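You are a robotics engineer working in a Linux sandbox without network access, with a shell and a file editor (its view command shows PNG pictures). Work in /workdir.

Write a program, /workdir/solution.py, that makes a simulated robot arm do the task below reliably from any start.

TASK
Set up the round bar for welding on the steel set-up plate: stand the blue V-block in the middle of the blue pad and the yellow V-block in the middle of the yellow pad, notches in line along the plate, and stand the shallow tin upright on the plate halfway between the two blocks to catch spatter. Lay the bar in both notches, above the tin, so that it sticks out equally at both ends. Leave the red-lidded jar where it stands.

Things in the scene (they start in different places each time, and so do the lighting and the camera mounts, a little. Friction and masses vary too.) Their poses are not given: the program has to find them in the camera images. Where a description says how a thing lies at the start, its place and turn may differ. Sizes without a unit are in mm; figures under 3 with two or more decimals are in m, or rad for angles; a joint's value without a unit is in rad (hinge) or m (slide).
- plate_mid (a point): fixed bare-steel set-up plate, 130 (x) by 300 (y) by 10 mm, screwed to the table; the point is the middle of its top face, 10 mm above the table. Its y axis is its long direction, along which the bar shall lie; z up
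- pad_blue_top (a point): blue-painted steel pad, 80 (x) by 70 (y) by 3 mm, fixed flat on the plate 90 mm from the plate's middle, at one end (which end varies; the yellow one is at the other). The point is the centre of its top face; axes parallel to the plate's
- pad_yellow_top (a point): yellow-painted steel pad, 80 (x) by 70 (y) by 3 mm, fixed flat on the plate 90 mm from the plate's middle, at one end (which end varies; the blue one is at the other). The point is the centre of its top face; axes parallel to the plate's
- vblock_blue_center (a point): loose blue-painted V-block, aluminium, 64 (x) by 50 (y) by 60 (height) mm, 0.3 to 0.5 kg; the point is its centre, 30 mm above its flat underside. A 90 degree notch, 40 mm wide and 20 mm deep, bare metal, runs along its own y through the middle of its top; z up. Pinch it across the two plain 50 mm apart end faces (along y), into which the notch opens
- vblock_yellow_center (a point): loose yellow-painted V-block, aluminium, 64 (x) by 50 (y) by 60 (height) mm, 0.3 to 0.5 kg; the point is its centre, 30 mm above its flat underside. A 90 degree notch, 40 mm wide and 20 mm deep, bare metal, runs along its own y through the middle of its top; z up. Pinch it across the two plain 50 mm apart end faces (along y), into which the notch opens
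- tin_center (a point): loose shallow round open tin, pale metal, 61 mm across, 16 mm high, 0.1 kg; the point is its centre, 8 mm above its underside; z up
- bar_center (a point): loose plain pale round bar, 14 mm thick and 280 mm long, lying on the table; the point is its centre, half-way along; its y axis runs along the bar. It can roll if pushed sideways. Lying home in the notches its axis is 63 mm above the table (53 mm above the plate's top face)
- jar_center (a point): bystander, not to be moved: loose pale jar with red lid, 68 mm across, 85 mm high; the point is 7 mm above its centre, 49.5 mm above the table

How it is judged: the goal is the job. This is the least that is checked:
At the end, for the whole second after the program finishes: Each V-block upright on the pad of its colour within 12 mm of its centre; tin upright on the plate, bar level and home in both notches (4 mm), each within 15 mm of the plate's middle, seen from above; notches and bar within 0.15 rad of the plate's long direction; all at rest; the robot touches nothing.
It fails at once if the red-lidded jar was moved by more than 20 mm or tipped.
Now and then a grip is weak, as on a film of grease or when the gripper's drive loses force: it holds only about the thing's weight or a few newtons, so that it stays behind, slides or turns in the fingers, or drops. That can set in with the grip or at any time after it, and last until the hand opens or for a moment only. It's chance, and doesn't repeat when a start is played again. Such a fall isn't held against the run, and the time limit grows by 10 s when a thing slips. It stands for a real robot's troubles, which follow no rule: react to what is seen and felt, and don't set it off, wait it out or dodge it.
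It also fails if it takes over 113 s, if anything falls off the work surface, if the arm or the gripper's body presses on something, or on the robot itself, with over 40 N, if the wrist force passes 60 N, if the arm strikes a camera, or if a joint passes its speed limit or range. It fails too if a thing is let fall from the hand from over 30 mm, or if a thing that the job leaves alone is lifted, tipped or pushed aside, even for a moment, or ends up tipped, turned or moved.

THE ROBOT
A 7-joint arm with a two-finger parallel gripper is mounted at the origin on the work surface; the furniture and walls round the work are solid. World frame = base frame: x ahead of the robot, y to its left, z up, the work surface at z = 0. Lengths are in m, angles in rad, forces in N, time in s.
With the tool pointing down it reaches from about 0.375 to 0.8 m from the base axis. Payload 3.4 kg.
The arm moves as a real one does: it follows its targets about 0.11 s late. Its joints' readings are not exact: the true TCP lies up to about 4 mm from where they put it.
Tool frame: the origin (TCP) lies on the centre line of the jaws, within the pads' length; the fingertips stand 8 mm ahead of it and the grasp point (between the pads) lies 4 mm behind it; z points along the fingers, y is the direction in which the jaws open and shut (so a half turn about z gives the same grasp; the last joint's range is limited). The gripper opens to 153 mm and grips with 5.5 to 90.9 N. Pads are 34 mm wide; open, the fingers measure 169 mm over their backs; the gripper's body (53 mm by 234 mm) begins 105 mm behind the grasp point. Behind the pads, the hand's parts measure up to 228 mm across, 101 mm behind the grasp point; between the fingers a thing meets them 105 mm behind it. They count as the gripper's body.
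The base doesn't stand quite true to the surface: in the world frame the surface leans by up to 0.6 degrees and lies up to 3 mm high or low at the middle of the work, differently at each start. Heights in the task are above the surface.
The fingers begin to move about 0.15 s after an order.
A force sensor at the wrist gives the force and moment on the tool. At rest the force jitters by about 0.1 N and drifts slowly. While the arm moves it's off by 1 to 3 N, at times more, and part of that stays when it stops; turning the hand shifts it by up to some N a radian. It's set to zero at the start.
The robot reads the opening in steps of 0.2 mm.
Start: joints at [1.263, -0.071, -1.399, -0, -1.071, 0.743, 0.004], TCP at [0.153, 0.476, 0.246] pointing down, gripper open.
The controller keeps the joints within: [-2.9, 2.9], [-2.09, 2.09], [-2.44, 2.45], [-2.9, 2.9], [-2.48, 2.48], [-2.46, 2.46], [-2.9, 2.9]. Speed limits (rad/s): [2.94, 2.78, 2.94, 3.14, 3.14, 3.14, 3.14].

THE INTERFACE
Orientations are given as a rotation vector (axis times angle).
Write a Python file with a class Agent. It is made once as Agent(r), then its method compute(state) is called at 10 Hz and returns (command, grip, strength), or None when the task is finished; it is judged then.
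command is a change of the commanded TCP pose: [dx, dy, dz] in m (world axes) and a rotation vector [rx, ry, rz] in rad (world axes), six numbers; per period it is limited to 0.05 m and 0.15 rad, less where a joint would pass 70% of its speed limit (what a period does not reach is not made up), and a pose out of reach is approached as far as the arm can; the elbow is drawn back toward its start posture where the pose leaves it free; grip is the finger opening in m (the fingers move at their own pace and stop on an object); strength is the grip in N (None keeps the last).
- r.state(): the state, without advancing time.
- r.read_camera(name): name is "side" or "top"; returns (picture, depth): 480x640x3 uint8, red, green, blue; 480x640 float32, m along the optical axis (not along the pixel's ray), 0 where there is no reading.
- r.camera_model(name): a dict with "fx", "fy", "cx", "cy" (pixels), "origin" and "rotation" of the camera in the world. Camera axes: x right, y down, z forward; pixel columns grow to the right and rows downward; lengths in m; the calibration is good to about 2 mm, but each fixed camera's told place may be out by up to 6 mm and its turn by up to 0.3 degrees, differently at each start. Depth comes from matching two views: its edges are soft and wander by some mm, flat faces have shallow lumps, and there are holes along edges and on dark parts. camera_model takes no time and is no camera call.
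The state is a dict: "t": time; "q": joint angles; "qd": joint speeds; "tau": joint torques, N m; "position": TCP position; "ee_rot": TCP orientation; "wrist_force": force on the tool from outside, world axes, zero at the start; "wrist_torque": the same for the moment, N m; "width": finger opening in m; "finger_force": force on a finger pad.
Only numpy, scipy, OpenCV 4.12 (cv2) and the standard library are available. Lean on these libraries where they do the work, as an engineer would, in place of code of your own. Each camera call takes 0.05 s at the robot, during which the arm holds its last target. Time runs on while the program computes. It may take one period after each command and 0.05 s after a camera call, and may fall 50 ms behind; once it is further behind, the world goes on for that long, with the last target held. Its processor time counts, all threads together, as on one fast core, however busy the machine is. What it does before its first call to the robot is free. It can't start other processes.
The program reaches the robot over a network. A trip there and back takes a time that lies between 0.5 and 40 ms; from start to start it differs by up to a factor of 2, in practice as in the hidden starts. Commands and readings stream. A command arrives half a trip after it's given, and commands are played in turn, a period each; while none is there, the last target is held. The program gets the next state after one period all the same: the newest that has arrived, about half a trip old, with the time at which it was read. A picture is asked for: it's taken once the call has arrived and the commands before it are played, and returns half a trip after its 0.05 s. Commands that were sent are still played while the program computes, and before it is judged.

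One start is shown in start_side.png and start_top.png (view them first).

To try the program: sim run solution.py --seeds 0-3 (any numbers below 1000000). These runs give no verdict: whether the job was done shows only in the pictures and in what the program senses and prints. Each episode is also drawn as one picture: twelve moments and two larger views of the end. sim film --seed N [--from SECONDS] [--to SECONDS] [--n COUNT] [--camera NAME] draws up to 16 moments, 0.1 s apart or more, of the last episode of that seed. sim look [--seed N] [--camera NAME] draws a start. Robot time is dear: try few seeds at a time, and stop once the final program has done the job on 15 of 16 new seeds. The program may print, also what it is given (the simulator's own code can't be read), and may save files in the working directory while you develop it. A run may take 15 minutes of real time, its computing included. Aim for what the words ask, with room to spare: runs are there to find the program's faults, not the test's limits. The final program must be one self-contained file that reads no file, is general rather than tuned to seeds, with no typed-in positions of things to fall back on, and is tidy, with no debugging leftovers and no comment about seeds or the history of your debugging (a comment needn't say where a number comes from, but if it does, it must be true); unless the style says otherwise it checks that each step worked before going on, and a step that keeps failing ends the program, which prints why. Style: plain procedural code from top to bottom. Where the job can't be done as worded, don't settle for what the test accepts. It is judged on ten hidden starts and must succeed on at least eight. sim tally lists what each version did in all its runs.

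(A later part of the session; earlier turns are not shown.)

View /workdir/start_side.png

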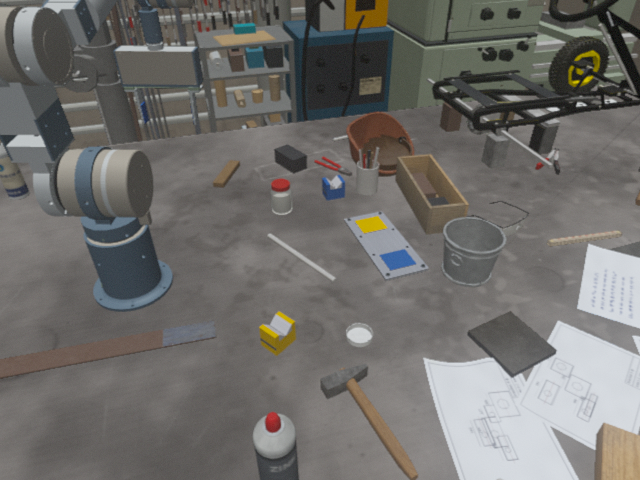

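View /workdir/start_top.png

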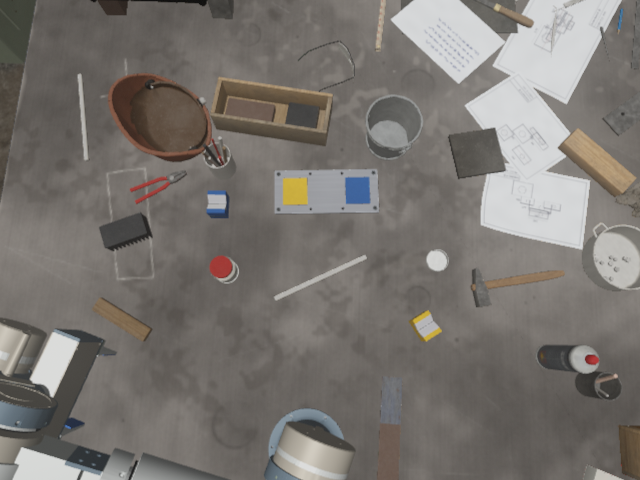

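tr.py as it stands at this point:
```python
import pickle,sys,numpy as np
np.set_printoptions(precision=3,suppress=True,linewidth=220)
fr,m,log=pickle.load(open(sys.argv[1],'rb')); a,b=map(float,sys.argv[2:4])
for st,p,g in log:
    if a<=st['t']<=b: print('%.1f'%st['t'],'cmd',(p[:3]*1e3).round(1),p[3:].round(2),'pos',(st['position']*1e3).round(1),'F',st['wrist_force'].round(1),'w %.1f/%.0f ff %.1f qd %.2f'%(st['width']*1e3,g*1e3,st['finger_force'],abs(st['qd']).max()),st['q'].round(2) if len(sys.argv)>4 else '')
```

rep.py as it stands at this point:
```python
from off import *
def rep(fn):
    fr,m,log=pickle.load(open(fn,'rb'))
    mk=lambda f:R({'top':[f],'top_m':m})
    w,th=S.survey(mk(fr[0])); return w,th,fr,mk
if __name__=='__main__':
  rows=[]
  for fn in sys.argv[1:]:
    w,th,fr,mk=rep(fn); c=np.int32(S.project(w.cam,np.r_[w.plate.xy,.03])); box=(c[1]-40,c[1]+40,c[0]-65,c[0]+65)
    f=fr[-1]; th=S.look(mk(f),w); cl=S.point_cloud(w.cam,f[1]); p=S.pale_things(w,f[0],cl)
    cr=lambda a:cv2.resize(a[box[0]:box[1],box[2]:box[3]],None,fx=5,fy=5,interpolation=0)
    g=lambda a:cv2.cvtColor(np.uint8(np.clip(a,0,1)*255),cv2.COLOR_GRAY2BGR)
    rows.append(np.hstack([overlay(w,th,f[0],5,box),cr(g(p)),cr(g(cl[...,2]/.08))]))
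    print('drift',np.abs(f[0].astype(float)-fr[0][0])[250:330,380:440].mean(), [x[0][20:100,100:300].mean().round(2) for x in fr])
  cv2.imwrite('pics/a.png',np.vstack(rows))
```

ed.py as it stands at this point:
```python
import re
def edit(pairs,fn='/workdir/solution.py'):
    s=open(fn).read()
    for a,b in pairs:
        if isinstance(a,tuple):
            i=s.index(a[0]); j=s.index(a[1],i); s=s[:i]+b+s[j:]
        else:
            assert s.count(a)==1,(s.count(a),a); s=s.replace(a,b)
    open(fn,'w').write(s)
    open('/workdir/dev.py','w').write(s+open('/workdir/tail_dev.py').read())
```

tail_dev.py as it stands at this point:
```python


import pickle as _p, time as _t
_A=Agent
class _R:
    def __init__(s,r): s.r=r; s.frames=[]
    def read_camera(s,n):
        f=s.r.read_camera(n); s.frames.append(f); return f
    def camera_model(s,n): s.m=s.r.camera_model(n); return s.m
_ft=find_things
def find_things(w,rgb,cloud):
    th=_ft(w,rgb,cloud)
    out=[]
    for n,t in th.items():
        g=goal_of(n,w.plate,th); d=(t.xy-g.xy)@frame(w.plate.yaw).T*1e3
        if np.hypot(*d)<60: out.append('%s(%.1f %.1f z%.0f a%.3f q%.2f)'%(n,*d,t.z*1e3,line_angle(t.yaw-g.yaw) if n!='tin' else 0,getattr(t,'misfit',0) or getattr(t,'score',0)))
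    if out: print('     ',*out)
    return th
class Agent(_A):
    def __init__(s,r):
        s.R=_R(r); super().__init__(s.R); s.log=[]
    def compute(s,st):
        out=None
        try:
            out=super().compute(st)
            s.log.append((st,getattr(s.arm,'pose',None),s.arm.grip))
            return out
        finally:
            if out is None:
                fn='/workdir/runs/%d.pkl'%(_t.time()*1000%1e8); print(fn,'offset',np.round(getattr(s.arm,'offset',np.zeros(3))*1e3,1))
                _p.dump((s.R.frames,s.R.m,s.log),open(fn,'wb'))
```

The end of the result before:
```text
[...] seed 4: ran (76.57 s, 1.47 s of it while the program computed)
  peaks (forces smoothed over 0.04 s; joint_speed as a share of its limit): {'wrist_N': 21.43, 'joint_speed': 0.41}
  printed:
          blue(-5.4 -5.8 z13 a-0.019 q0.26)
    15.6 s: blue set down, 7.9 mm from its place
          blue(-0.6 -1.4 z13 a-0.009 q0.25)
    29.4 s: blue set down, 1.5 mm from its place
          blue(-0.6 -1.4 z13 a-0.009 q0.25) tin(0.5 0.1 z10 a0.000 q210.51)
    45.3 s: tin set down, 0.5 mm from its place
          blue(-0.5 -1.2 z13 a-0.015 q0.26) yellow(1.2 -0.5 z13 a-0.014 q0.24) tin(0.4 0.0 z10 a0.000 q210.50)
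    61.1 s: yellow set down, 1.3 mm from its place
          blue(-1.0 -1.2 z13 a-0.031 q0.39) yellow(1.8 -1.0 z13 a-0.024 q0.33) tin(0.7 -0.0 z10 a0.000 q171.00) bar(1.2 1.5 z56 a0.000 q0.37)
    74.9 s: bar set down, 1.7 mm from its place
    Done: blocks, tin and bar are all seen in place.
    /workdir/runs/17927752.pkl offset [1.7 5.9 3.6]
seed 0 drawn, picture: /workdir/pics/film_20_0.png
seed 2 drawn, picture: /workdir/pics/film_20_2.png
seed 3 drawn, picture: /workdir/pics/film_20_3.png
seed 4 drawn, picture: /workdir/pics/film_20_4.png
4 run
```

```bash
cd /workdir; sim film --seed 0 --from 49 --to 57.5 --n 16 --camera side; sim film --help | tail -5
```

```text
picture: /workdir/pics/part_0_0.png
  --seed SEED
  --from START
  --to STOP
  --n N
  --camera CAMERA
```

View /workdir/pics/part_0_0.png

```bash
cd /workdir; python3 tr.py runs/17921725.pkl 41 44.5;python3 tr.py runs/17921725.pkl 56 58.7; python3 rep.py runs/1792*.pkl
```

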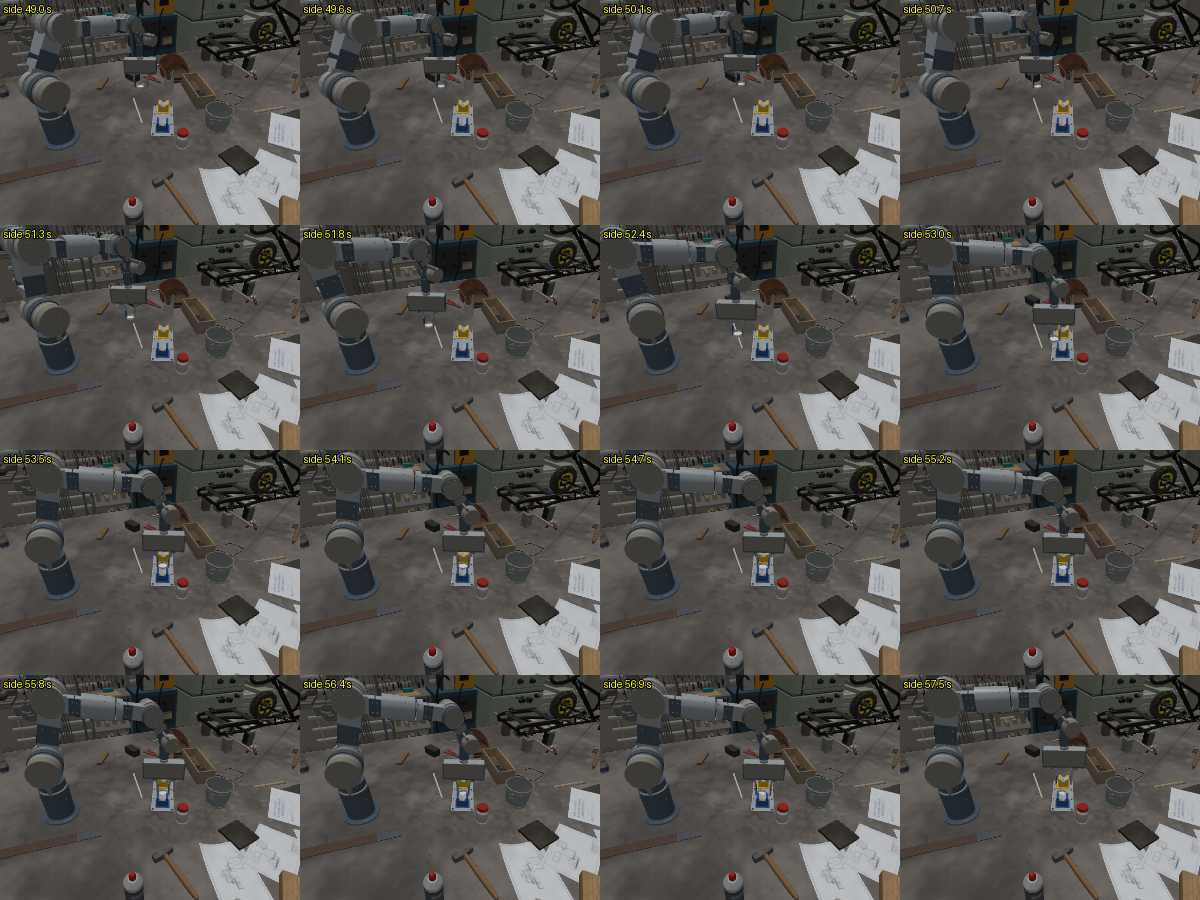

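```text
41.1 cmd [668.5  -4.4  27. ] [0.07 0.  ] pos [668.4  -1.8  29. ] F [-0.6 -0.2 -0.9] w 58.8/0 ff 20.0 qd 0.01 
41.2 cmd [668.5  -4.4  26. ] [0.07 0.  ] pos [668.4  -1.8  28. ] F [-0.1 -0.6 -1.2] w 58.8/0 ff 20.0 qd 0.01 
41.3 cmd [668.5  -4.4  25. ] [0.07 0.  ] pos [668.5  -1.8  27. ] F [-0.1 -0.5 -0.9] w 58.8/0 ff 20.0 qd 0.01 
41.4 cmd [668.5  -4.4  24. ] [0.07 0.  ] pos [668.5  -1.8  26. ] F [ 0.1 -0.4 -1. ] w 58.8/0 ff 20.0 qd 0.01 
41.5 cmd [668.5  -4.4  23. ] [0.07 0.  ] pos [668.5  -1.8  25. ] F [-0.3 -0.7 -1. ] w 58.8/0 ff 20.0 qd 0.01 
41.6 cmd [668.5  -4.4  22. ] [0.07 0.  ] pos [668.5  -1.8  24. ] F [ 0.1 -0.1 -0.8] w 58.8/0 ff 20.0 qd 0.01 
41.7 cmd [668.5  -4.4  21. ] [0.07 0.  ] pos [668.5  -1.8  23. ] F [-0.4 -0.4 -1.2] w 58.8/0 ff 20.0 qd 0.01 
41.8 cmd [668.5  -4.4  20. ] [0.07 0.  ] pos [668.5  -1.8  22. ] F [-0.3 -0.6 -1.2] w 58.8/0 ff 20.0 qd 0.01 
41.9 cmd [668.5  -4.4  19. ] [0.07 0.  ] pos [668.5  -1.8  21.1] F [-0.2 -0.8 -1. ] w 58.8/0 ff 20.0 qd 0.01 
42.0 cmd [668.5  -4.4  18. ] [0.07 0.  ] pos [668.5  -1.8  20. ] F [-0.1 -0.4 -0.9] w 58.8/0 ff 20.0 qd 0.01 
42.1 cmd [668.5  -4.4  17. ] [0.07 0.  ] pos [668.5  -1.8  19. ] F [-0.1 -0.6 -0.9] w 58.8/0 ff 20.0 qd 0.01 
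42.2 cmd [668.5  -4.4  19.7] [0.07 0.  ] pos [668.5  -1.8  18.9] F [-3.2 -0.4 14.4] w 58.8/0 ff 20.0 qd 0.00 
42.3 cmd [668.5  -4.4  19.7] [0.07 0.  ] pos [668.5  -1.8  18.9] F [-4.1 -0.4 15.3] w 58.8/79 ff 20.0 qd 0.00 
42.4 cmd [668.5  -4.4  19.7] [0.07 0.  ] pos [668.7  -1.8  18.9] F [-1.  -0.5  2.9] w 58.8/79 ff 20.0 qd 0.00 
42.5 cmd [668.5  -4.4  19.7] [0.07 0.  ] pos [668.7  -1.8  18.9] F [-0.2 -0.5 -0.5] w 61.4/79 ff 0.0 qd 0.01 
42.6 cmd [668.5  -4.4  19.7] [0.07 0.  ] pos [668.4  -1.8  18.8] F [-0.2 -0.3 -0.3] w 75.6/79 ff 0.0 qd 0.01 
42.7 cmd [668.5  -4.4  19.7] [0.07 0.  ] pos [668.2  -1.8  18.9] F [-0.2 -0.3  0.1] w 78.4/79 ff 0.0 qd 0.00 
42.8 cmd [668.5  -4.4  22.7] [0.07 0.  ] pos [668.4  -1.8  19.1] F [-0.1 -0.3 -0.2] w 78.8/79 ff 0.0 qd 0.00 
42.9 cmd [668.5  -4.4  31.9] [0.07 0.  ] pos [668.4  -1.8  19.3] F [-0.1 -0.3 -0.6] w 78.8/79 ff 0.0 qd 0.02 
43.0 cmd [668.5  -4.4  47.1] [0.07 0.  ] pos [668.   -1.8  21.3] F [ 0.1 -0.1 -0.9] w 78.8/79 ff 0.0 qd 0.07 
43.1 cmd [668.5  -4.4  68.5] [0.07 0.  ] pos [667.2  -1.8  28.7] F [-0.9  0.2 -1.8] w 78.8/79 ff 0.0 qd 0.13 
43.2 cmd [668.5  -4.4  92.9] [0.07 0.  ] pos [667.4  -1.8  43.3] F [ 0.5 -0.1 -0.1] w 78.8/79 ff 0.0 qd 0.21 
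43.3 cmd [668.5  -4.4 117.4] [0.07 0.  ] pos [668.2  -1.8  64.3] F [0.6 0.  0.1] w 78.8/79 ff 0.0 qd 0.27 
43.4 cmd [668.5  -4.4 141.8] [0.07 0.  ] pos [669.3  -1.8  89.3] F [-1.9 -1.2 -0.6] w 78.8/79 ff 0.0 qd 0.31 
43.5 cmd [668.5  -4.4 166.2] [0.07 0.  ] pos [670.1  -1.8 114.7] F [-0.6 -0.1  0.4] w 78.8/79 ff 0.0 qd 0.33 
43.6 cmd [668.5  -4.4 190.7] [0.07 0.  ] pos [670.1  -1.8 139.3] F [ 1.1 -0.5  0.7] w 78.8/79 ff 0.0 qd 0.35 
43.7 cmd [663.3  18.4 201.3] [0.14 0.  ] pos [669.9  -1.8 163.7] F [ 0.1 -1.2 -0.7] w 78.8/79 ff 0.0 qd 0.39 
43.8 cmd [653.8  54.9 203.3] [0.27 0.  ] pos [670.3  -0.8 187.4] F [-0.4 -3.7  1.4] w 78.8/79 ff 0.0 qd 0.31 
43.9 cmd [642.4  90.4 205.3] [0.39 0.  ] pos [668.8  14.  203. ] F [ 0.4 -2.8  0.4] w 78.8/79 ff 0.0 qd 0.47 
44.0 cmd [629.2 124.8 207.3] [0.51 0.  ] pos [659.6  46.1 207.4] F [-0.1 -2.9  1. ] w 78.8/79 ff 0.0 qd 0.61 
44.1 cmd [613.9 157.9 209.4] [0.63 0.  ] pos [646.4  83.3 207.4] F [-0.1  0.  -0.3] w 78.8/79 ff 0.0 qd 0.64 
44.2 cmd [596.9 189.6 211.4] [0.75 0.  ] pos [632.6 119.1 208.2] F [-0.8 -0.3 -1.1] w 78.8/79 ff 0.0 qd 0.65 
44.3 cmd [578.3 220.  213.4] [0.88 0.  ] pos [617.9 152.8 210.3] F [-0.1 -0.3 -0.6] w 78.8/79 ff 0.0 qd 0.66 
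44.4 cmd [558.3 249.  215.4] [1. 0.] pos [601.4 184.9 212.4] F [ 1.5 -0.6  1. ] w 78.8/79 ff 0.0 qd 0.66 
44.5 cmd [536.9 276.4 217.5] [1.12 0.  ] pos [583.2 215.5 214.2] F [1.4 1.1 0.3] w 78.8/79 ff 0.0 qd 0.65 
56.0 cmd [668.2  -5.7  75. ] [0.08 0.  ] pos [665.9  -3.3  77.2] F [-0.1 -0.5 -3.2] w 13.8/0 ff 35.0 qd 0.02 
56.1 cmd [668.2  -5.7  74. ] [0.08 0.  ] pos [665.9  -3.3  76.1] F [-0.1 -0.5 -3.5] w 13.8/0 ff 35.0 qd 0.01 
56.2 cmd [668.2  -5.7  73. ] [0.08 0.  ] pos [665.9  -3.3  75.1] F [ 0.  -0.5 -3.6] w 13.8/0 ff 35.0 qd 0.02 
56.4 cmd [668.2  -5.7  72. ] [0.08 0.  ] pos [665.9  -3.3  74.1] F [-0.3 -0.5 -3.1] w 13.8/0 ff 35.0 qd 0.02 
56.5 cmd [668.2  -5.7  71. ] [0.08 0.  ] pos [665.9  -3.3  73.1] F [-0.  -0.1 -3.3] w 13.8/0 ff 35.0 qd 0.01 
56.5 cmd [668.2  -5.7  70. ] [0.08 0.  ] pos [665.7  -3.3  72.2] F [-1.8 -0.  -1.5] w 13.8/0 ff 35.0 qd 0.01 
56.6 cmd [668.2  -5.7  69. ] [0.08 0.  ] pos [665.6  -3.3  71.2] F [-1.6 -0.3 -1.3] w 13.8/0 ff 35.0 qd 0.02 
56.8 cmd [668.2  -5.7  68. ] [0.08 0.  ] pos [665.8  -3.3  70.3] F [-1.3 -0.5 -1.2] w 13.8/0 ff 35.0 qd 0.02 
56.9 cmd [668.2  -5.7  70. ] [0.08 0.  ] pos [665.6  -3.3  69.3] F [-3.1 -0.8  2.9] w 13.8/0 ff 35.0 qd 0.01 
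57.0 cmd [668.2  -5.7  70. ] [0.08 0.  ] pos [665.6  -3.3  68.8] F [-3.  -1.1  4.2] w 13.8/34 ff 35.0 qd 0.00 
57.0 cmd [668.2  -5.7  70. ] [0.08 0.  ] pos [665.7  -3.3  68.9] F [-2.6 -0.9  2. ] w 13.8/34 ff 35.0 qd 0.00 
57.1 cmd [668.2  -5.7  70. ] [0.08 0.  ] pos [666.1  -3.3  69.1] F [-0.5 -0.5 -0.1] w 16.4/34 ff 0.0 qd 0.03 
57.2 cmd [668.2  -5.7  70. ] [0.08 0.  ] pos [666.6  -3.3  69.5] F [-0.  -0.2  0.2] w 30.4/34 ff 0.0 qd 0.01 
57.4 cmd [668.2  -5.7  70. ] [0.08 0.  ] pos [666.5  -3.3  69.6] F [-0.3 -0.1 -0. ] w 33.4/34 ff 0.0 qd 0.01 
57.5 cmd [668.2  -5.7  73. ] [0.08 0.  ] pos [666.3  -3.3  69.7] F [-0.1 -0.2  0. ] w 33.8/34 ff 0.0 qd 0.01 
57.5 cmd [668.2  -5.7  82.1] [0.08 0.  ] pos [666.2  -3.3  69.8] F [-0.1 -0.2 -0.4] w 33.8/34 ff 0.0 qd 0.01 
57.6 cmd [668.2  -5.7  97.3] [0.08 0.  ] pos [665.4  -3.3  71.8] F [-0.2 -0.6 -1.5] w 33.8/34 ff 0.0 qd 0.07 
57.8 cmd [668.2  -5.7 118.6] [0.08 0.  ] pos [664.7  -3.3  79.2] F [-0.3 -0.6 -1.2] w 33.8/34 ff 0.0 qd 0.14 
57.9 cmd [668.2  -5.7 142.8] [0.08 0.  ] pos [664.9  -3.3  93.7] F [-0.8 -0.5 -2. ] w 33.8/34 ff 0.0 qd 0.23 
58.0 cmd [668.2  -5.7 167.1] [0.08 0.  ] pos [665.7  -3.3 114.6] F [ 0.1 -0.2 -0.8] w 33.8/34 ff 0.0 qd 0.31 
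58.0 cmd [668.2  -5.7 191.4] [0.08 0.  ] pos [666.7  -3.3 139.3] F [-0.9 -0.4 -2.3] w 33.8/34 ff 0.0 qd 0.37 
58.1 cmd [662.8  18.2 201.3] [0.16 0.  ] pos [667.4  -3.3 164.5] F [-0.8  0.3 -0.2] w 33.8/34 ff 0.0 qd 0.39 
58.2 cmd [653.4  54.6 203.3] [0.28 0.  ] pos [668.   -1.9 188.3] F [-0.6 -3.2  1. ] w 33.8/34 ff 0.0 qd 0.31 
58.4 cmd [642.   90.1 205.4] [0.4 0. ] pos [666.2  14.1 203.3] F [ 0.1 -4.9  1.5] w 33.8/34 ff 0.0 qd 0.47 
58.5 cmd [628.8 124.5 207.4] [0.52 0.  ] pos [656.6  46.7 207.2] F [ 1.  -0.5 -0.6] w 33.8/34 ff 0.0 qd 0.61 
58.5 cmd [613.6 157.6 209.4] [0.64 0.  ] pos [643.5  83.9 207.2] F [-0.3 -0.3  0.9] w 33.8/34 ff 0.0 qd 0.64 
58.6 cmd [596.6 189.3 211.4] [0.77 0.  ] pos [629.7 119.6 208.2] F [ 0.9 -1.  -0.8] w 33.8/34 ff 0.0 qd 0.64 
drift 5.506388888888889 [np.float64(109.09), np.float64(109.06), np.float64(109.07), np.float64(109.07), np.float64(109.1)]
drift 0.4111111111111111 [np.float64(104.55), np.float64(104.55), np.float64(104.55), np.float64(104.55), np.float64(104.57)]
drift 0.6333333333333333 [np.float64(103.49), np.float64(103.49), np.float64(103.49), np.float64(103.48), np.float64(103.49), np.float64(103.49)]
```

```bash
cd /workdir; python3 - <<'E'
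s=open('tail_dev.py').read()
s=s.replace("            out=super().compute(st)\n","            out=super().compute(st) if st['t']<globals().get('TMAX',111) else None\n")
open('tail_dev.py','w').write(s)
from ed import edit; edit([])
E
echo "TMAX=75" >> dev.py; sim run dev.py --seeds 0; python3 rep.py $(ls -t runs/*.pkl|head -1) runs/1792*.pkl
```

View /workdir/pics/a.png

```text
seed 0: ran (76.33 s, 1.32 s of it while the program computed)
  peaks (forces smoothed over 0.04 s; joint_speed as a share of its limit): {'wrist_N': 17.8, 'joint_speed': 0.48}
  printed:
          blue(6.7 -5.1 z13 a-0.003 q0.22)
    15.6 s: blue set down, 8.4 mm from its place
          blue(-0.7 -0.7 z13 a-0.022 q0.24)
    28.9 s: blue set down, 1.0 mm from its place
          blue(-0.3 -0.6 z13 a0.003 q0.23) yellow(2.2 0.1 z13 a-0.021 q0.19)
    44.1 s: yellow set down, 2.2 mm from its place
          blue(-0.5 -0.9 z13 a-0.001 q0.23) yellow(2.3 0.0 z13 a-0.019 q0.19) tin(-6.0 -5.6 z10 a0.000 q232.07)
    59.1 s: tin set down, 8.2 mm from its place
          blue(-0.6 -0.8 z13 a-0.006 q0.23) yellow(2.1 -0.0 z13 a-0.011 q0.20) tin(-4.7 -2.1 z10 a0.000 q231.85)
    72.2 s: tin set down, 5.1 mm from its place
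    /workdir/runs/18037384.pkl offset [9.6 0.9 2.7]
seed 0 drawn, picture: /workdir/pics/film_21_0.png
1 run
drift 3.4736805555555557 [np.float64(109.26), np.float64(109.26), np.float64(109.26), np.float64(109.27), np.float64(109.26), np.float64(109.26)]
drift 5.506388888888889 [np.float64(109.09), np.float64(109.06), np.float64(109.07), np.float64(109.07), np.float64(109.1)]
drift 0.4111111111111111 [np.float64(104.55), np.float64(104.55), np.float64(104.55), np.float64(104.55), np.float64(104.57)]
drift 0.6333333333333333 [np.float64(103.49), np.float64(103.49), np.float64(103.49), np.float64(103.48), np.float64(103.49), np.float64(103.49)]
```

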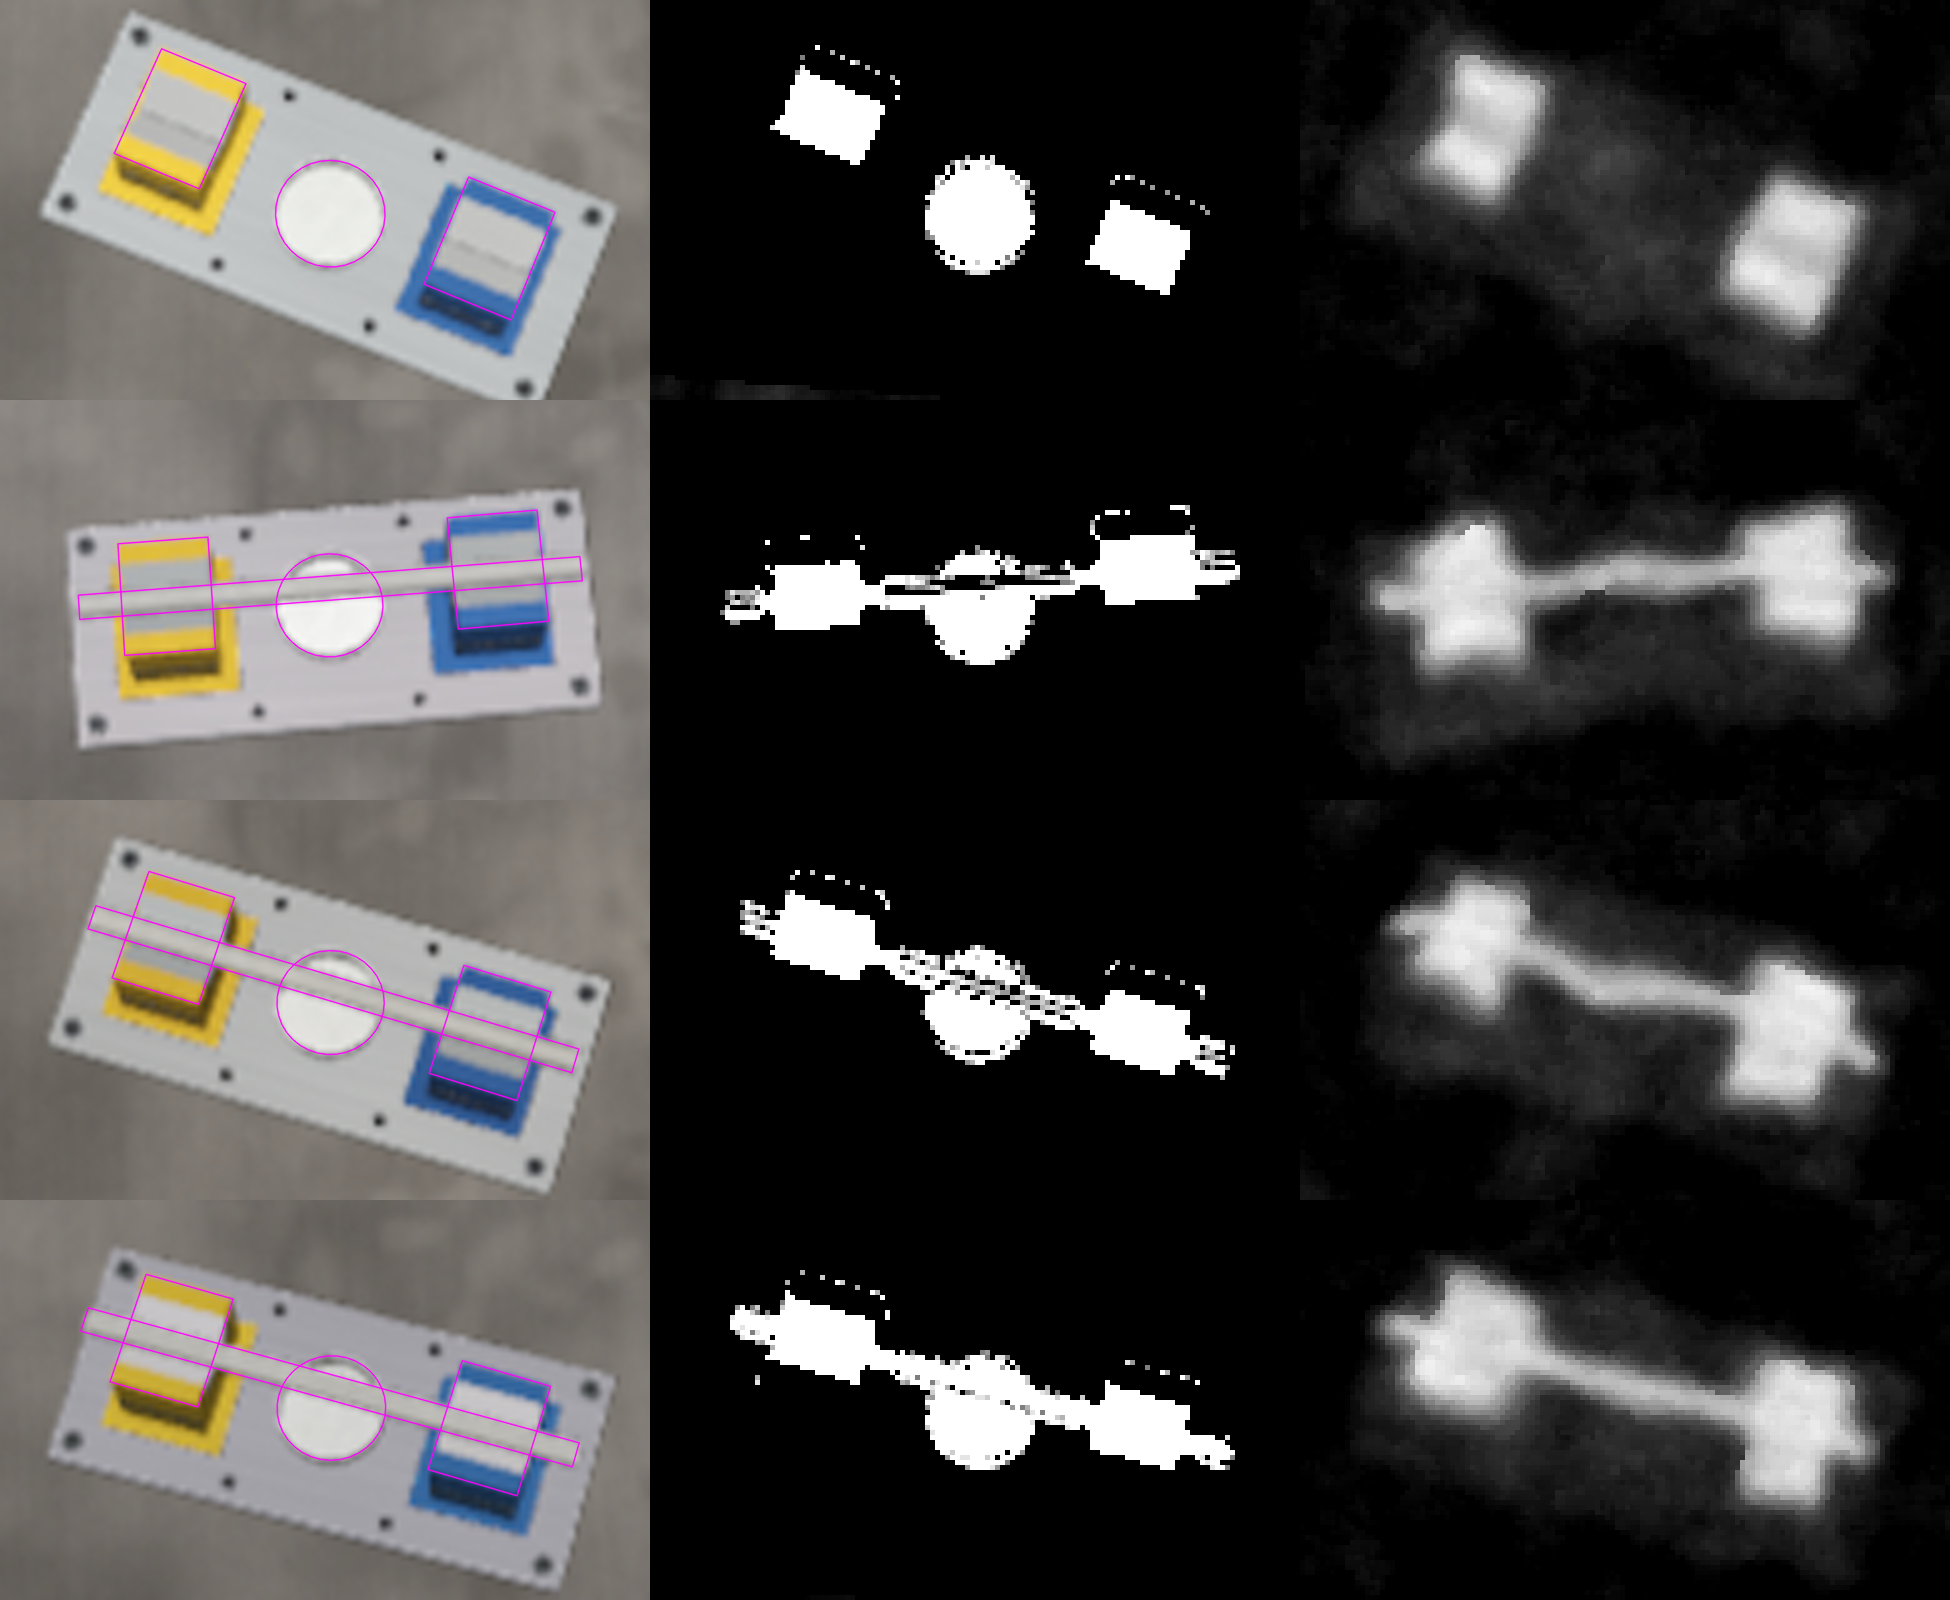

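```bash
cd /workdir; python3 tr.py runs/18037384.pkl 48.5 50.3; echo; python3 tr.py runs/18037384.pkl 55.3 57.3; echo;python3 tr.py runs/18037384.pkl 63.5 70.3
```

```text
48.6 cmd [578.9 386.2   9. ] [2.75 0.  ] pos [580.1 390.1  13.6] F [-1.9  1.1  1.5] w 68.4/0 ff 1.0 qd 0.01 
48.7 cmd [578.9 386.2   9. ] [2.75 0.  ] pos [580.2 390.1  13.8] F [ 0.1  0.2 -0.7] w 59.0/0 ff 23.1 qd 0.00 
48.8 cmd [578.9 386.2   9.8] [2.75 0.  ] pos [580.2 390.1  14. ] F [ 0.   0.2 -1. ] w 59.0/0 ff 23.1 qd 0.00 
48.9 cmd [578.9 386.2  12.3] [2.75 0.  ] pos [580.2 390.1  14.2] F [ 0.2  0.1 -0.9] w 59.0/0 ff 23.1 qd 0.01 
49.0 cmd [578.9 386.2  16.5] [2.75 0.  ] pos [580.4 390.2  15. ] F [ 0.3 -0.1 -1.3] w 59.0/0 ff 23.1 qd 0.01 
49.1 cmd [578.9 386.2  21.5] [2.75 0.  ] pos [580.7 390.5  17.2] F [ 0.6 -0.5 -0.9] w 59.0/0 ff 23.1 qd 0.03 
49.2 cmd [578.9 386.2  25.7] [2.75 0.  ] pos [580.6 390.4  21.1] F [-0.4  0.4 -1. ] w 59.0/0 ff 23.1 qd 0.05 
49.3 cmd [578.9 386.2  28.2] [2.75 0.  ] pos [580.9 390.6  26.3] F [-0.3  0.6 -1.2] w 59.0/0 ff 23.1 qd 0.05 
49.4 cmd [578.9 386.2  29. ] [2.75 0.  ] pos [581.2 390.8  31.1] F [ 0.   0.4 -0.3] w 59.0/0 ff 23.1 qd 0.04 
49.5 cmd [577.  384.6  29. ] [2.75 0.  ] pos [581.3 390.9  34.1] F [ 0.2 -0.1 -0.7] w 59.0/0 ff 23.1 qd 0.02 
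49.6 cmd [571.2 380.   29. ] [2.75 0.  ] pos [581.  390.7  35. ] F [ 0.2  0.3 -0.8] w 59.0/0 ff 23.1 qd 0.02 
49.7 cmd [561.7 372.3  29. ] [2.75 0.  ] pos [579.3 389.4  35.1] F [ 0.7  0.5 -0.8] w 59.0/0 ff 23.1 qd 0.14 
49.8 cmd [548.6 361.3  29. ] [2.75 0.  ] pos [574.5 385.6  34.7] F [ 0.7  0.1 -0.8] w 59.0/0 ff 23.1 qd 0.33 
49.9 cmd [533.8 348.3  29. ] [2.75 0.  ] pos [565.3 378.2  34.3] F [ 0.7  0.7 -1.3] w 59.0/0 ff 23.1 qd 0.50 
50.0 cmd [519.8 334.6  29. ] [2.75 0.  ] pos [552.9 367.8  34.2] F [ 0.5  0.9 -1.5] w 59.0/0 ff 23.1 qd 0.62 
50.1 cmd [506.3 320.5  30.3] [2.75 0.  ] pos [538.2 355.1  34.2] F [ 0.9  0.7 -1.3] w 59.0/0 ff 23.1 qd 0.67 
50.2 cmd [493.8 306.4  34.6] [2.75 0.  ] pos [523.4 341.3  34.2] F [-0.   1.4 -1.3] w 59.0/0 ff 23.1 qd 0.64 
50.3 cmd [482.7 292.6  43. ] [2.75 0.  ] pos [509.4 327.   35.1] F [ 0.6  0.6 -1.6] w 59.0/0 ff 23.1 qd 0.58 

55.4 cmd [592.5 -46.8  17. ] [2.75 0.  ] pos [594.3 -42.6  22.5] F [ 0.4  0.1 -0.7] w 59.0/0 ff 23.1 qd 0.01 
55.5 cmd [592.5 -46.8  16. ] [2.75 0.  ] pos [594.3 -42.6  21.5] F [ 0.1  0.3 -0.6] w 59.0/0 ff 23.1 qd 0.01 
55.6 cmd [592.5 -46.8  18. ] [2.75 0.  ] pos [594.3 -42.6  21.1] F [-2.9  0.6 15.8] w 59.0/0 ff 23.5 qd 0.00 
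55.7 cmd [592.5 -46.8  18. ] [2.75 0.  ] pos [594.5 -42.6  21.1] F [-2.9  0.2 15.5] w 59.0/79 ff 23.5 qd 0.00 
55.8 cmd [592.5 -46.8  18. ] [2.75 0.  ] pos [594.6 -42.6  21.2] F [-1.6  0.   7.8] w 59.0/79 ff 23.3 qd 0.00 
55.9 cmd [592.5 -46.8  18. ] [2.75 0.  ] pos [594.7 -42.6  21.1] F [0.5 0.1 2.2] w 61.6/79 ff 1.2 qd 0.01 
56.0 cmd [592.5 -46.8  18. ] [2.75 0.  ] pos [594.8 -42.6  21.1] F [ 0.4 -0.2  3. ] w 75.6/79 ff 1.5 qd 0.00 
56.1 cmd [592.5 -46.8  18. ] [2.75 0.  ] pos [594.8 -42.6  21.1] F [ 0.6 -0.3  3. ] w 78.6/79 ff 1.5 qd 0.00 
56.2 cmd [592.5 -46.8  21.1] [2.75 0.  ] pos [594.6 -42.6  21.1] F [ 0.7 -0.1  2.8] w 79.0/79 ff 1.5 qd 0.01 
56.3 cmd [592.5 -46.8  30.3] [2.75 0.  ] pos [594.3 -42.6  21.1] F [ 0.7 -0.3  1.9] w 79.0/79 ff 1.3 qd 0.01 
56.4 cmd [592.5 -46.8  45.7] [2.75 0.  ] pos [593.1 -42.5  22.8] F [ 0.5 -0.4 -0.5] w 79.0/79 ff 0.0 qd 0.07 
56.5 cmd [592.5 -46.8  67.3] [2.75 0.  ] pos [592.1 -42.4  30.1] F [-0.3 -0.2 -0.8] w 79.0/79 ff 0.0 qd 0.13 
56.6 cmd [592.5 -46.8  91.9] [2.75 0.  ] pos [592.7 -42.5  45. ] F [ 1.1 -0.5 -1.1] w 79.0/79 ff 0.0 qd 0.21 
56.7 cmd [592.5 -46.8 116.6] [2.75 0.  ] pos [593.9 -42.5  66.5] F [ 1.3  0.8 -0.9] w 79.0/79 ff 0.0 qd 0.27 
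56.8 cmd [592.5 -46.8 141.3] [2.75 0.  ] pos [595.1 -42.6  91.6] F [ 1.1 -0.9  1.1] w 79.0/79 ff 0.0 qd 0.31 
56.9 cmd [592.5 -46.8 165.9] [2.75 0.  ] pos [595.9 -42.7 117.2] F [ 0.4  0.7 -0.3] w 79.0/79 ff 0.0 qd 0.34 
57.0 cmd [592.5 -46.8 190.6] [2.75 0.  ] pos [595.9 -42.7 142.1] F [-0.6  1.1 -0.1] w 79.0/79 ff 0.0 qd 0.36 
57.1 cmd [590.3 -17.7 201.7] [2.75 0.  ] pos [595.7 -42.7 166.7] F [-0.3  1.   0.2] w 79.0/79 ff 0.0 qd 0.39 
57.2 cmd [584.3  29.2 204.5] [2.76 0.  ] pos [596.2 -41.1 190.7] F [-0.4 -2.4  0.6] w 79.0/79 ff 0.0 qd 0.34 
57.3 cmd [574.6  75.4 207.2] [2.76 0.  ] pos [596.7 -21.7 206.9] F [ 1.3 -4.9  1.7] w 79.0/79 ff 0.0 qd 0.53 

63.5 cmd [584.9 -49.7  19. ] [2.75 0.  ] pos [591.1 -47.3  24.6] F [-0.2 -0.  -0.1] w 89.0/89 ff 0.0 qd 0.01 
63.6 cmd [584.9 -49.7  18. ] [2.75 0.  ] pos [591.1 -47.3  23.5] F [ 0.2 -0.1 -0.1] w 89.0/89 ff 0.0 qd 0.01 
63.8 cmd [584.9 -49.7  17. ] [2.75 0.  ] pos [591.1 -47.3  22.5] F [ 0.3  0.2 -0.3] w 89.0/89 ff 0.0 qd 0.01 
63.9 cmd [584.9 -49.7  16. ] [2.75 0.  ] pos [591.  -47.3  21.5] F [ 0.2  0.3 -0.2] w 89.0/89 ff 0.0 qd 0.01 
64.0 cmd [584.9 -49.7  18.7] [2.75 0.  ] pos [591.1 -47.3  20.9] F [-1.8  0.3 18.6] w 89.0/89 ff 9.2 qd 0.00 
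64.0 cmd [584.9 -49.7  18.7] [2.75 0.  ] pos [591.1 -47.3  20.9] F [-2.2  0.1 16.8] w 89.0/0 ff 8.3 qd 0.00 
64.2 cmd [584.9 -49.7  18.7] [2.75 0.  ] pos [591.1 -47.3  21. ] F [-1.3  0.4  3.3] w 89.0/0 ff 1.5 qd 0.00 
64.2 cmd [584.9 -49.7  18.7] [2.75 0.  ] pos [590.9 -47.3  21. ] F [-1.9  1.1  2.5] w 86.4/0 ff 1.1 qd 0.01 
64.3 cmd [584.9 -49.7  18.7] [2.75 0.  ] pos [590.7 -47.3  21. ] F [-0.8  0.4  2.4] w 68.4/0 ff 1.1 qd 0.00 
64.5 cmd [584.9 -49.7  18.7] [2.75 0.  ] pos [591.  -47.3  21.3] F [ 0.2 -0.1 -0.5] w 58.8/0 ff 24.1 qd 0.00 
64.5 cmd [584.9 -49.7  19.6] [2.75 0.  ] pos [591.  -47.3  21.5] F [ 0.   0.1 -0.5] w 58.8/0 ff 24.1 qd 0.00 
64.7 cmd [584.9 -49.7  22.1] [2.75 0.  ] pos [591.  -47.3  21.7] F [-0.   0.2 -0.7] w 58.8/0 ff 24.1 qd 0.00 
64.8 cmd [584.9 -49.7  26.2] [2.75 0.  ] pos [591.  -47.3  22.5] F [ 0.1  0.4 -1. ] w 58.8/0 ff 24.1 qd 0.02 
64.8 cmd [584.9 -49.7  31.2] [2.75 0.  ] pos [590.7 -47.3  24.6] F [ 0.3  0.3 -1.1] w 58.8/0 ff 24.1 qd 0.03 
65.0 cmd [584.9 -49.7  35.4] [2.75 0.  ] pos [590.8 -47.3  28.5] F [ 0.   0.5 -0.7] w 58.8/0 ff 24.1 qd 0.05 
65.0 cmd [584.9 -49.7  37.9] [2.75 0.  ] pos [591.2 -47.3  33.7] F [-0.3  0.5 -0.8] w 58.8/0 ff 24.1 qd 0.05 
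65.2 cmd [584.9 -49.7  38.7] [2.75 0.  ] pos [591.7 -47.4  38.4] F [-0.1 -0.2 -0.6] w 58.8/0 ff 24.1 qd 0.04 
65.2 cmd [585.8 -49.4  38.7] [2.75 0.  ] pos [591.9 -47.4  41.4] F [-0.1 -0.1 -0.6] w 58.8/0 ff 24.1 qd 0.02 
65.3 cmd [587.7 -48.6  38.7] [2.75 0.  ] pos [591.6 -47.3  42.2] F [ 0.1  0.2 -0.8] w 58.8/0 ff 24.1 qd 0.02 
65.5 cmd [589.6 -47.9  38.7] [2.75 0.  ] pos [591.6 -47.3  42.5] F [ 0.1  0.1 -1. ] w 58.8/0 ff 24.1 qd 0.03 
65.5 cmd [591.6 -47.2  38.7] [2.75 0.  ] pos [592.8 -47.   42.3] F [ 0.1 -0.2 -0.5] w 58.8/0 ff 24.1 qd 0.06 
65.7 cmd [592.5 -46.8  38.7] [2.75 0.  ] pos [595.2 -46.1  42.2] F [ 0. -0. -1.] w 58.8/0 ff 24.1 qd 0.06 
65.8 cmd [592.5 -46.8  38.7] [2.75 0.  ] pos [597.3 -45.2  42.1] F [ 0.1 -0.  -0.8] w 58.8/0 ff 24.1 qd 0.05 
65.8 cmd [592.5 -46.8  38.7] [2.75 0.  ] pos [598.6 -44.5  42. ] F [ 0.3  0.3 -0.8] w 58.8/0 ff 24.1 qd 0.02 
66.0 cmd [592.5 -46.8  38.7] [2.75 0.  ] pos [598.7 -44.3  42. ] F [ 0.1 -0.1 -0.9] w 58.8/0 ff 24.1 qd 0.00 
66.0 cmd [592.5 -46.8  38.7] [2.75 0.  ] pos [598.7 -44.3  42. ] F [ 0.2 -0.1 -1.2] w 58.8/0 ff 24.1 qd 0.00 
66.2 cmd [592.5 -46.8  38.7] [2.75 0.  ] pos [598.7 -44.3  42. ] F [ 0.2 -0.  -0.9] w 58.8/0 ff 24.1 qd 0.00 
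66.2 cmd [592.5 -46.8  38.7] [2.75 0.  ] pos [598.7 -44.3  42. ] F [ 0.2 -0.2 -0.8] w 58.8/0 ff 24.1 qd 0.00 
66.3 cmd [592.5 -46.8  37.7] [2.75 0.  ] pos [598.7 -44.3  42. ] F [ 0.3 -0.  -1.1] w 58.8/0 ff 24.1 qd 0.00 
66.5 cmd [592.5 -46.8  36.7] [2.75 0.  ] pos [598.7 -44.3  42. ] F [ 0.2 -0.  -0.9] w 58.8/0 ff 24.1 qd 0.00 
66.5 cmd [592.5 -46.8  35.7] [2.75 0.  ] pos [598.6 -44.3  41.7] F [ 0.1 -0.  -1. ] w 58.8/0 ff 24.1 qd 0.01 
66.7 cmd [592.5 -46.8  34.7] [2.75 0.  ] pos [598.7 -44.3  40.9] F [-0.   0.  -0.8] w 58.8/0 ff 24.1 qd 0.02 
66.8 cmd [592.5 -46.8  33.7] [2.75 0.  ] pos [598.7 -44.3  39.7] F [-0.1  0.1 -0.7] w 58.8/0 ff 24.1 qd 0.01 
66.8 cmd [592.5 -46.8  32.7] [2.75 0.  ] pos [598.6 -44.3  38.4] F [-0.1  0.3 -1.2] w 58.8/0 ff 24.1 qd 0.01 
67.0 cmd [592.5 -46.8  31.7] [2.75 0.  ] pos [598.6 -44.4  37.3] F [ 0.   0.5 -0.7] w 58.8/0 ff 24.1 qd 0.01 
67.0 cmd [592.5 -46.8  30.7] [2.75 0.  ] pos [598.7 -44.3  36.3] F [ 0.3  0.2 -1. ] w 58.8/0 ff 24.1 qd 0.01 
67.2 cmd [592.5 -46.8  29.7] [2.75 0.  ] pos [598.7 -44.3  35.3] F [ 0.5  0.4 -0.9] w 58.8/0 ff 24.1 qd 0.01 
67.2 cmd [592.5 -46.8  28.7] [2.75 0.  ] pos [598.7 -44.3  34.3] F [ 0.2  0.2 -0.4] w 58.8/0 ff 24.1 qd 0.01 
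67.3 cmd [592.5 -46.8  27.7] [2.75 0.  ] pos [598.7 -44.3  33.3] F [-0.   0.1 -0.6] w 58.8/0 ff 24.1 qd 0.01 
67.5 cmd [592.5 -46.8  26.7] [2.75 0.  ] pos [598.7 -44.3  32.3] F [ 0.1  0.3 -0.7] w 58.8/0 ff 24.1 qd 0.01 
67.5 cmd [592.5 -46.8  25.7] [2.75 0.  ] pos [598.7 -44.3  31.3] F [ 0.  -0.1 -0.9] w 58.8/0 ff 24.1 qd 0.01 
67.7 cmd [592.5 -46.8  24.7] [2.75 0.  ] pos [598.7 -44.4  30.3] F [ 0.3  0.1 -0.9] w 58.8/0 ff 24.1 qd 0.01 
67.8 cmd [592.5 -46.8  23.7] [2.75 0.  ] pos [598.7 -44.4  29.3] F [ 0.1 -0.  -0.7] w 58.8/0 ff 24.1 qd 0.01 
67.8 cmd [592.5 -46.8  22.7] [2.75 0.  ] pos [598.7 -44.3  28.3] F [ 0.3  0.4 -0.7] w 58.8/0 ff 24.1 qd 0.01 
68.0 cmd [592.5 -46.8  21.7] [2.75 0.  ] pos [598.7 -44.3  27.3] F [ 0.  -0.1 -0.6] w 58.8/0 ff 24.1 qd 0.01 
68.0 cmd [592.5 -46.8  20.7] [2.75 0.  ] pos [598.7 -44.3  26.3] F [-0.2  0.3 -1. ] w 58.8/0 ff 24.1 qd 0.01 
68.2 cmd [592.5 -46.8  19.7] [2.75 0.  ] pos [598.7 -44.3  25.3] F [-0.  -0.1 -0.8] w 58.8/0 ff 24.1 qd 0.01 
68.2 cmd [592.5 -46.8  18.7] [2.75 0.  ] pos [598.7 -44.4  24.3] F [-0.2 -0.1 -0.9] w 58.8/0 ff 24.1 qd 0.01 
68.3 cmd [592.5 -46.8  17.7] [2.75 0.  ] pos [598.7 -44.4  23.3] F [ 0.1  0.2 -1.1] w 58.8/0 ff 24.1 qd 0.01 
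68.5 cmd [592.5 -46.8  16.7] [2.75 0.  ] pos [598.7 -44.4  22.3] F [ 0.1  0.1 -0.9] w 58.8/0 ff 24.1 qd 0.01 
68.5 cmd [592.5 -46.8  15.7] [2.75 0.  ] pos [598.7 -44.4  21.3] F [ 0.1 -0.3 -0.5] w 58.8/0 ff 24.2 qd 0.01 
68.7 cmd [592.5 -46.8  18. ] [2.75 0.  ] pos [598.7 -44.4  21.1] F [-3.8  0.3 17. ] w 58.8/0 ff 24.7 qd 0.01 
68.8 cmd [592.5 -46.8  18. ] [2.75 0.  ] pos [599.  -44.4  21.1] F [-3.4  0.3 18. ] w 58.8/79 ff 24.7 qd 0.00 
68.8 cmd [592.5 -46.8  18. ] [2.75 0.  ] pos [599.1 -44.4  21.2] F [-1.8  0.5  8.8] w 58.8/79 ff 24.5 qd 0.00 
69.0 cmd [592.5 -46.8  18. ] [2.75 0.  ] pos [599.2 -44.4  21.2] F [ 0.6 -0.3  3.9] w 61.4/79 ff 2.4 qd 0.01 
69.0 cmd [592.5 -46.8  18. ] [2.75 0.  ] pos [599.3 -44.5  21.2] F [ 0.9 -0.2  4.7] w 75.4/79 ff 2.7 qd 0.00 
69.2 cmd [592.5 -46.8  18. ] [2.75 0.  ] pos [599.3 -44.5  21.2] F [ 1.  -0.3  4.4] w 78.4/79 ff 2.7 qd 0.00 
69.2 cmd [592.5 -46.8  21.1] [2.75 0.  ] pos [599.3 -44.5  21.2] F [ 0.9 -0.2  4.4] w 78.8/79 ff 2.7 qd 0.00 
69.3 cmd [592.5 -46.8  30.3] [2.75 0.  ] pos [599.  -44.5  21.2] F [0.6 0.1 3.2] w 78.8/79 ff 2.4 qd 0.02 
69.5 cmd [592.5 -46.8  45.7] [2.75 0.  ] pos [597.3 -44.3  22.8] F [ 0.5  0.5 -0.9] w 78.8/79 ff 0.0 qd 0.07 
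69.5 cmd [592.5 -46.8  67.3] [2.75 0.  ] pos [596.3 -44.3  30. ] F [-0.1  0.2 -1.1] w 78.8/79 ff 0.0 qd 0.13 
69.7 cmd [592.5 -46.8  92. ] [2.75 0.  ] pos [597.  -44.3  44.9] F [ 1.  -0.2 -0.4] w 78.8/79 ff 0.0 qd 0.21 
69.8 cmd [592.5 -46.8 116.6] [2.75 0.  ] pos [598.2 -44.4  66.4] F [-0.1 -0.8 -0.3] w 78.8/79 ff 0.0 qd 0.27 
69.8 cmd [592.5 -46.8 141.3] [2.75 0.  ] pos [599.5 -44.5  91.6] F [ 0.2 -0.2 -0.3] w 78.8/79 ff 0.0 qd 0.31 
70.0 cmd [592.5 -46.8 165.9] [2.75 0.  ] pos [600.3 -44.5 117.2] F [1.6 1.5 0.4] w 78.8/79 ff 0.0 qd 0.34 
70.0 cmd [592.5 -46.8 190.6] [2.75 0.  ] pos [600.3 -44.5 142.1] F [1.1 0.2 0.2] w 78.8/79 ff 0.0 qd 0.36 
70.2 cmd [590.3 -17.7 201.7] [2.75 0.  ] pos [600.1 -44.5 166.7] F [ 0.8  0.9 -0.9] w 78.8/79 ff 0.0 qd 0.39 
70.2 cmd [584.3  29.2 204.5] [2.76 0.  ] pos [600.6 -42.8 190.7] F [ 0.7 -4.1  2.9] w 78.8/79 ff 0.0 qd 0.34
```

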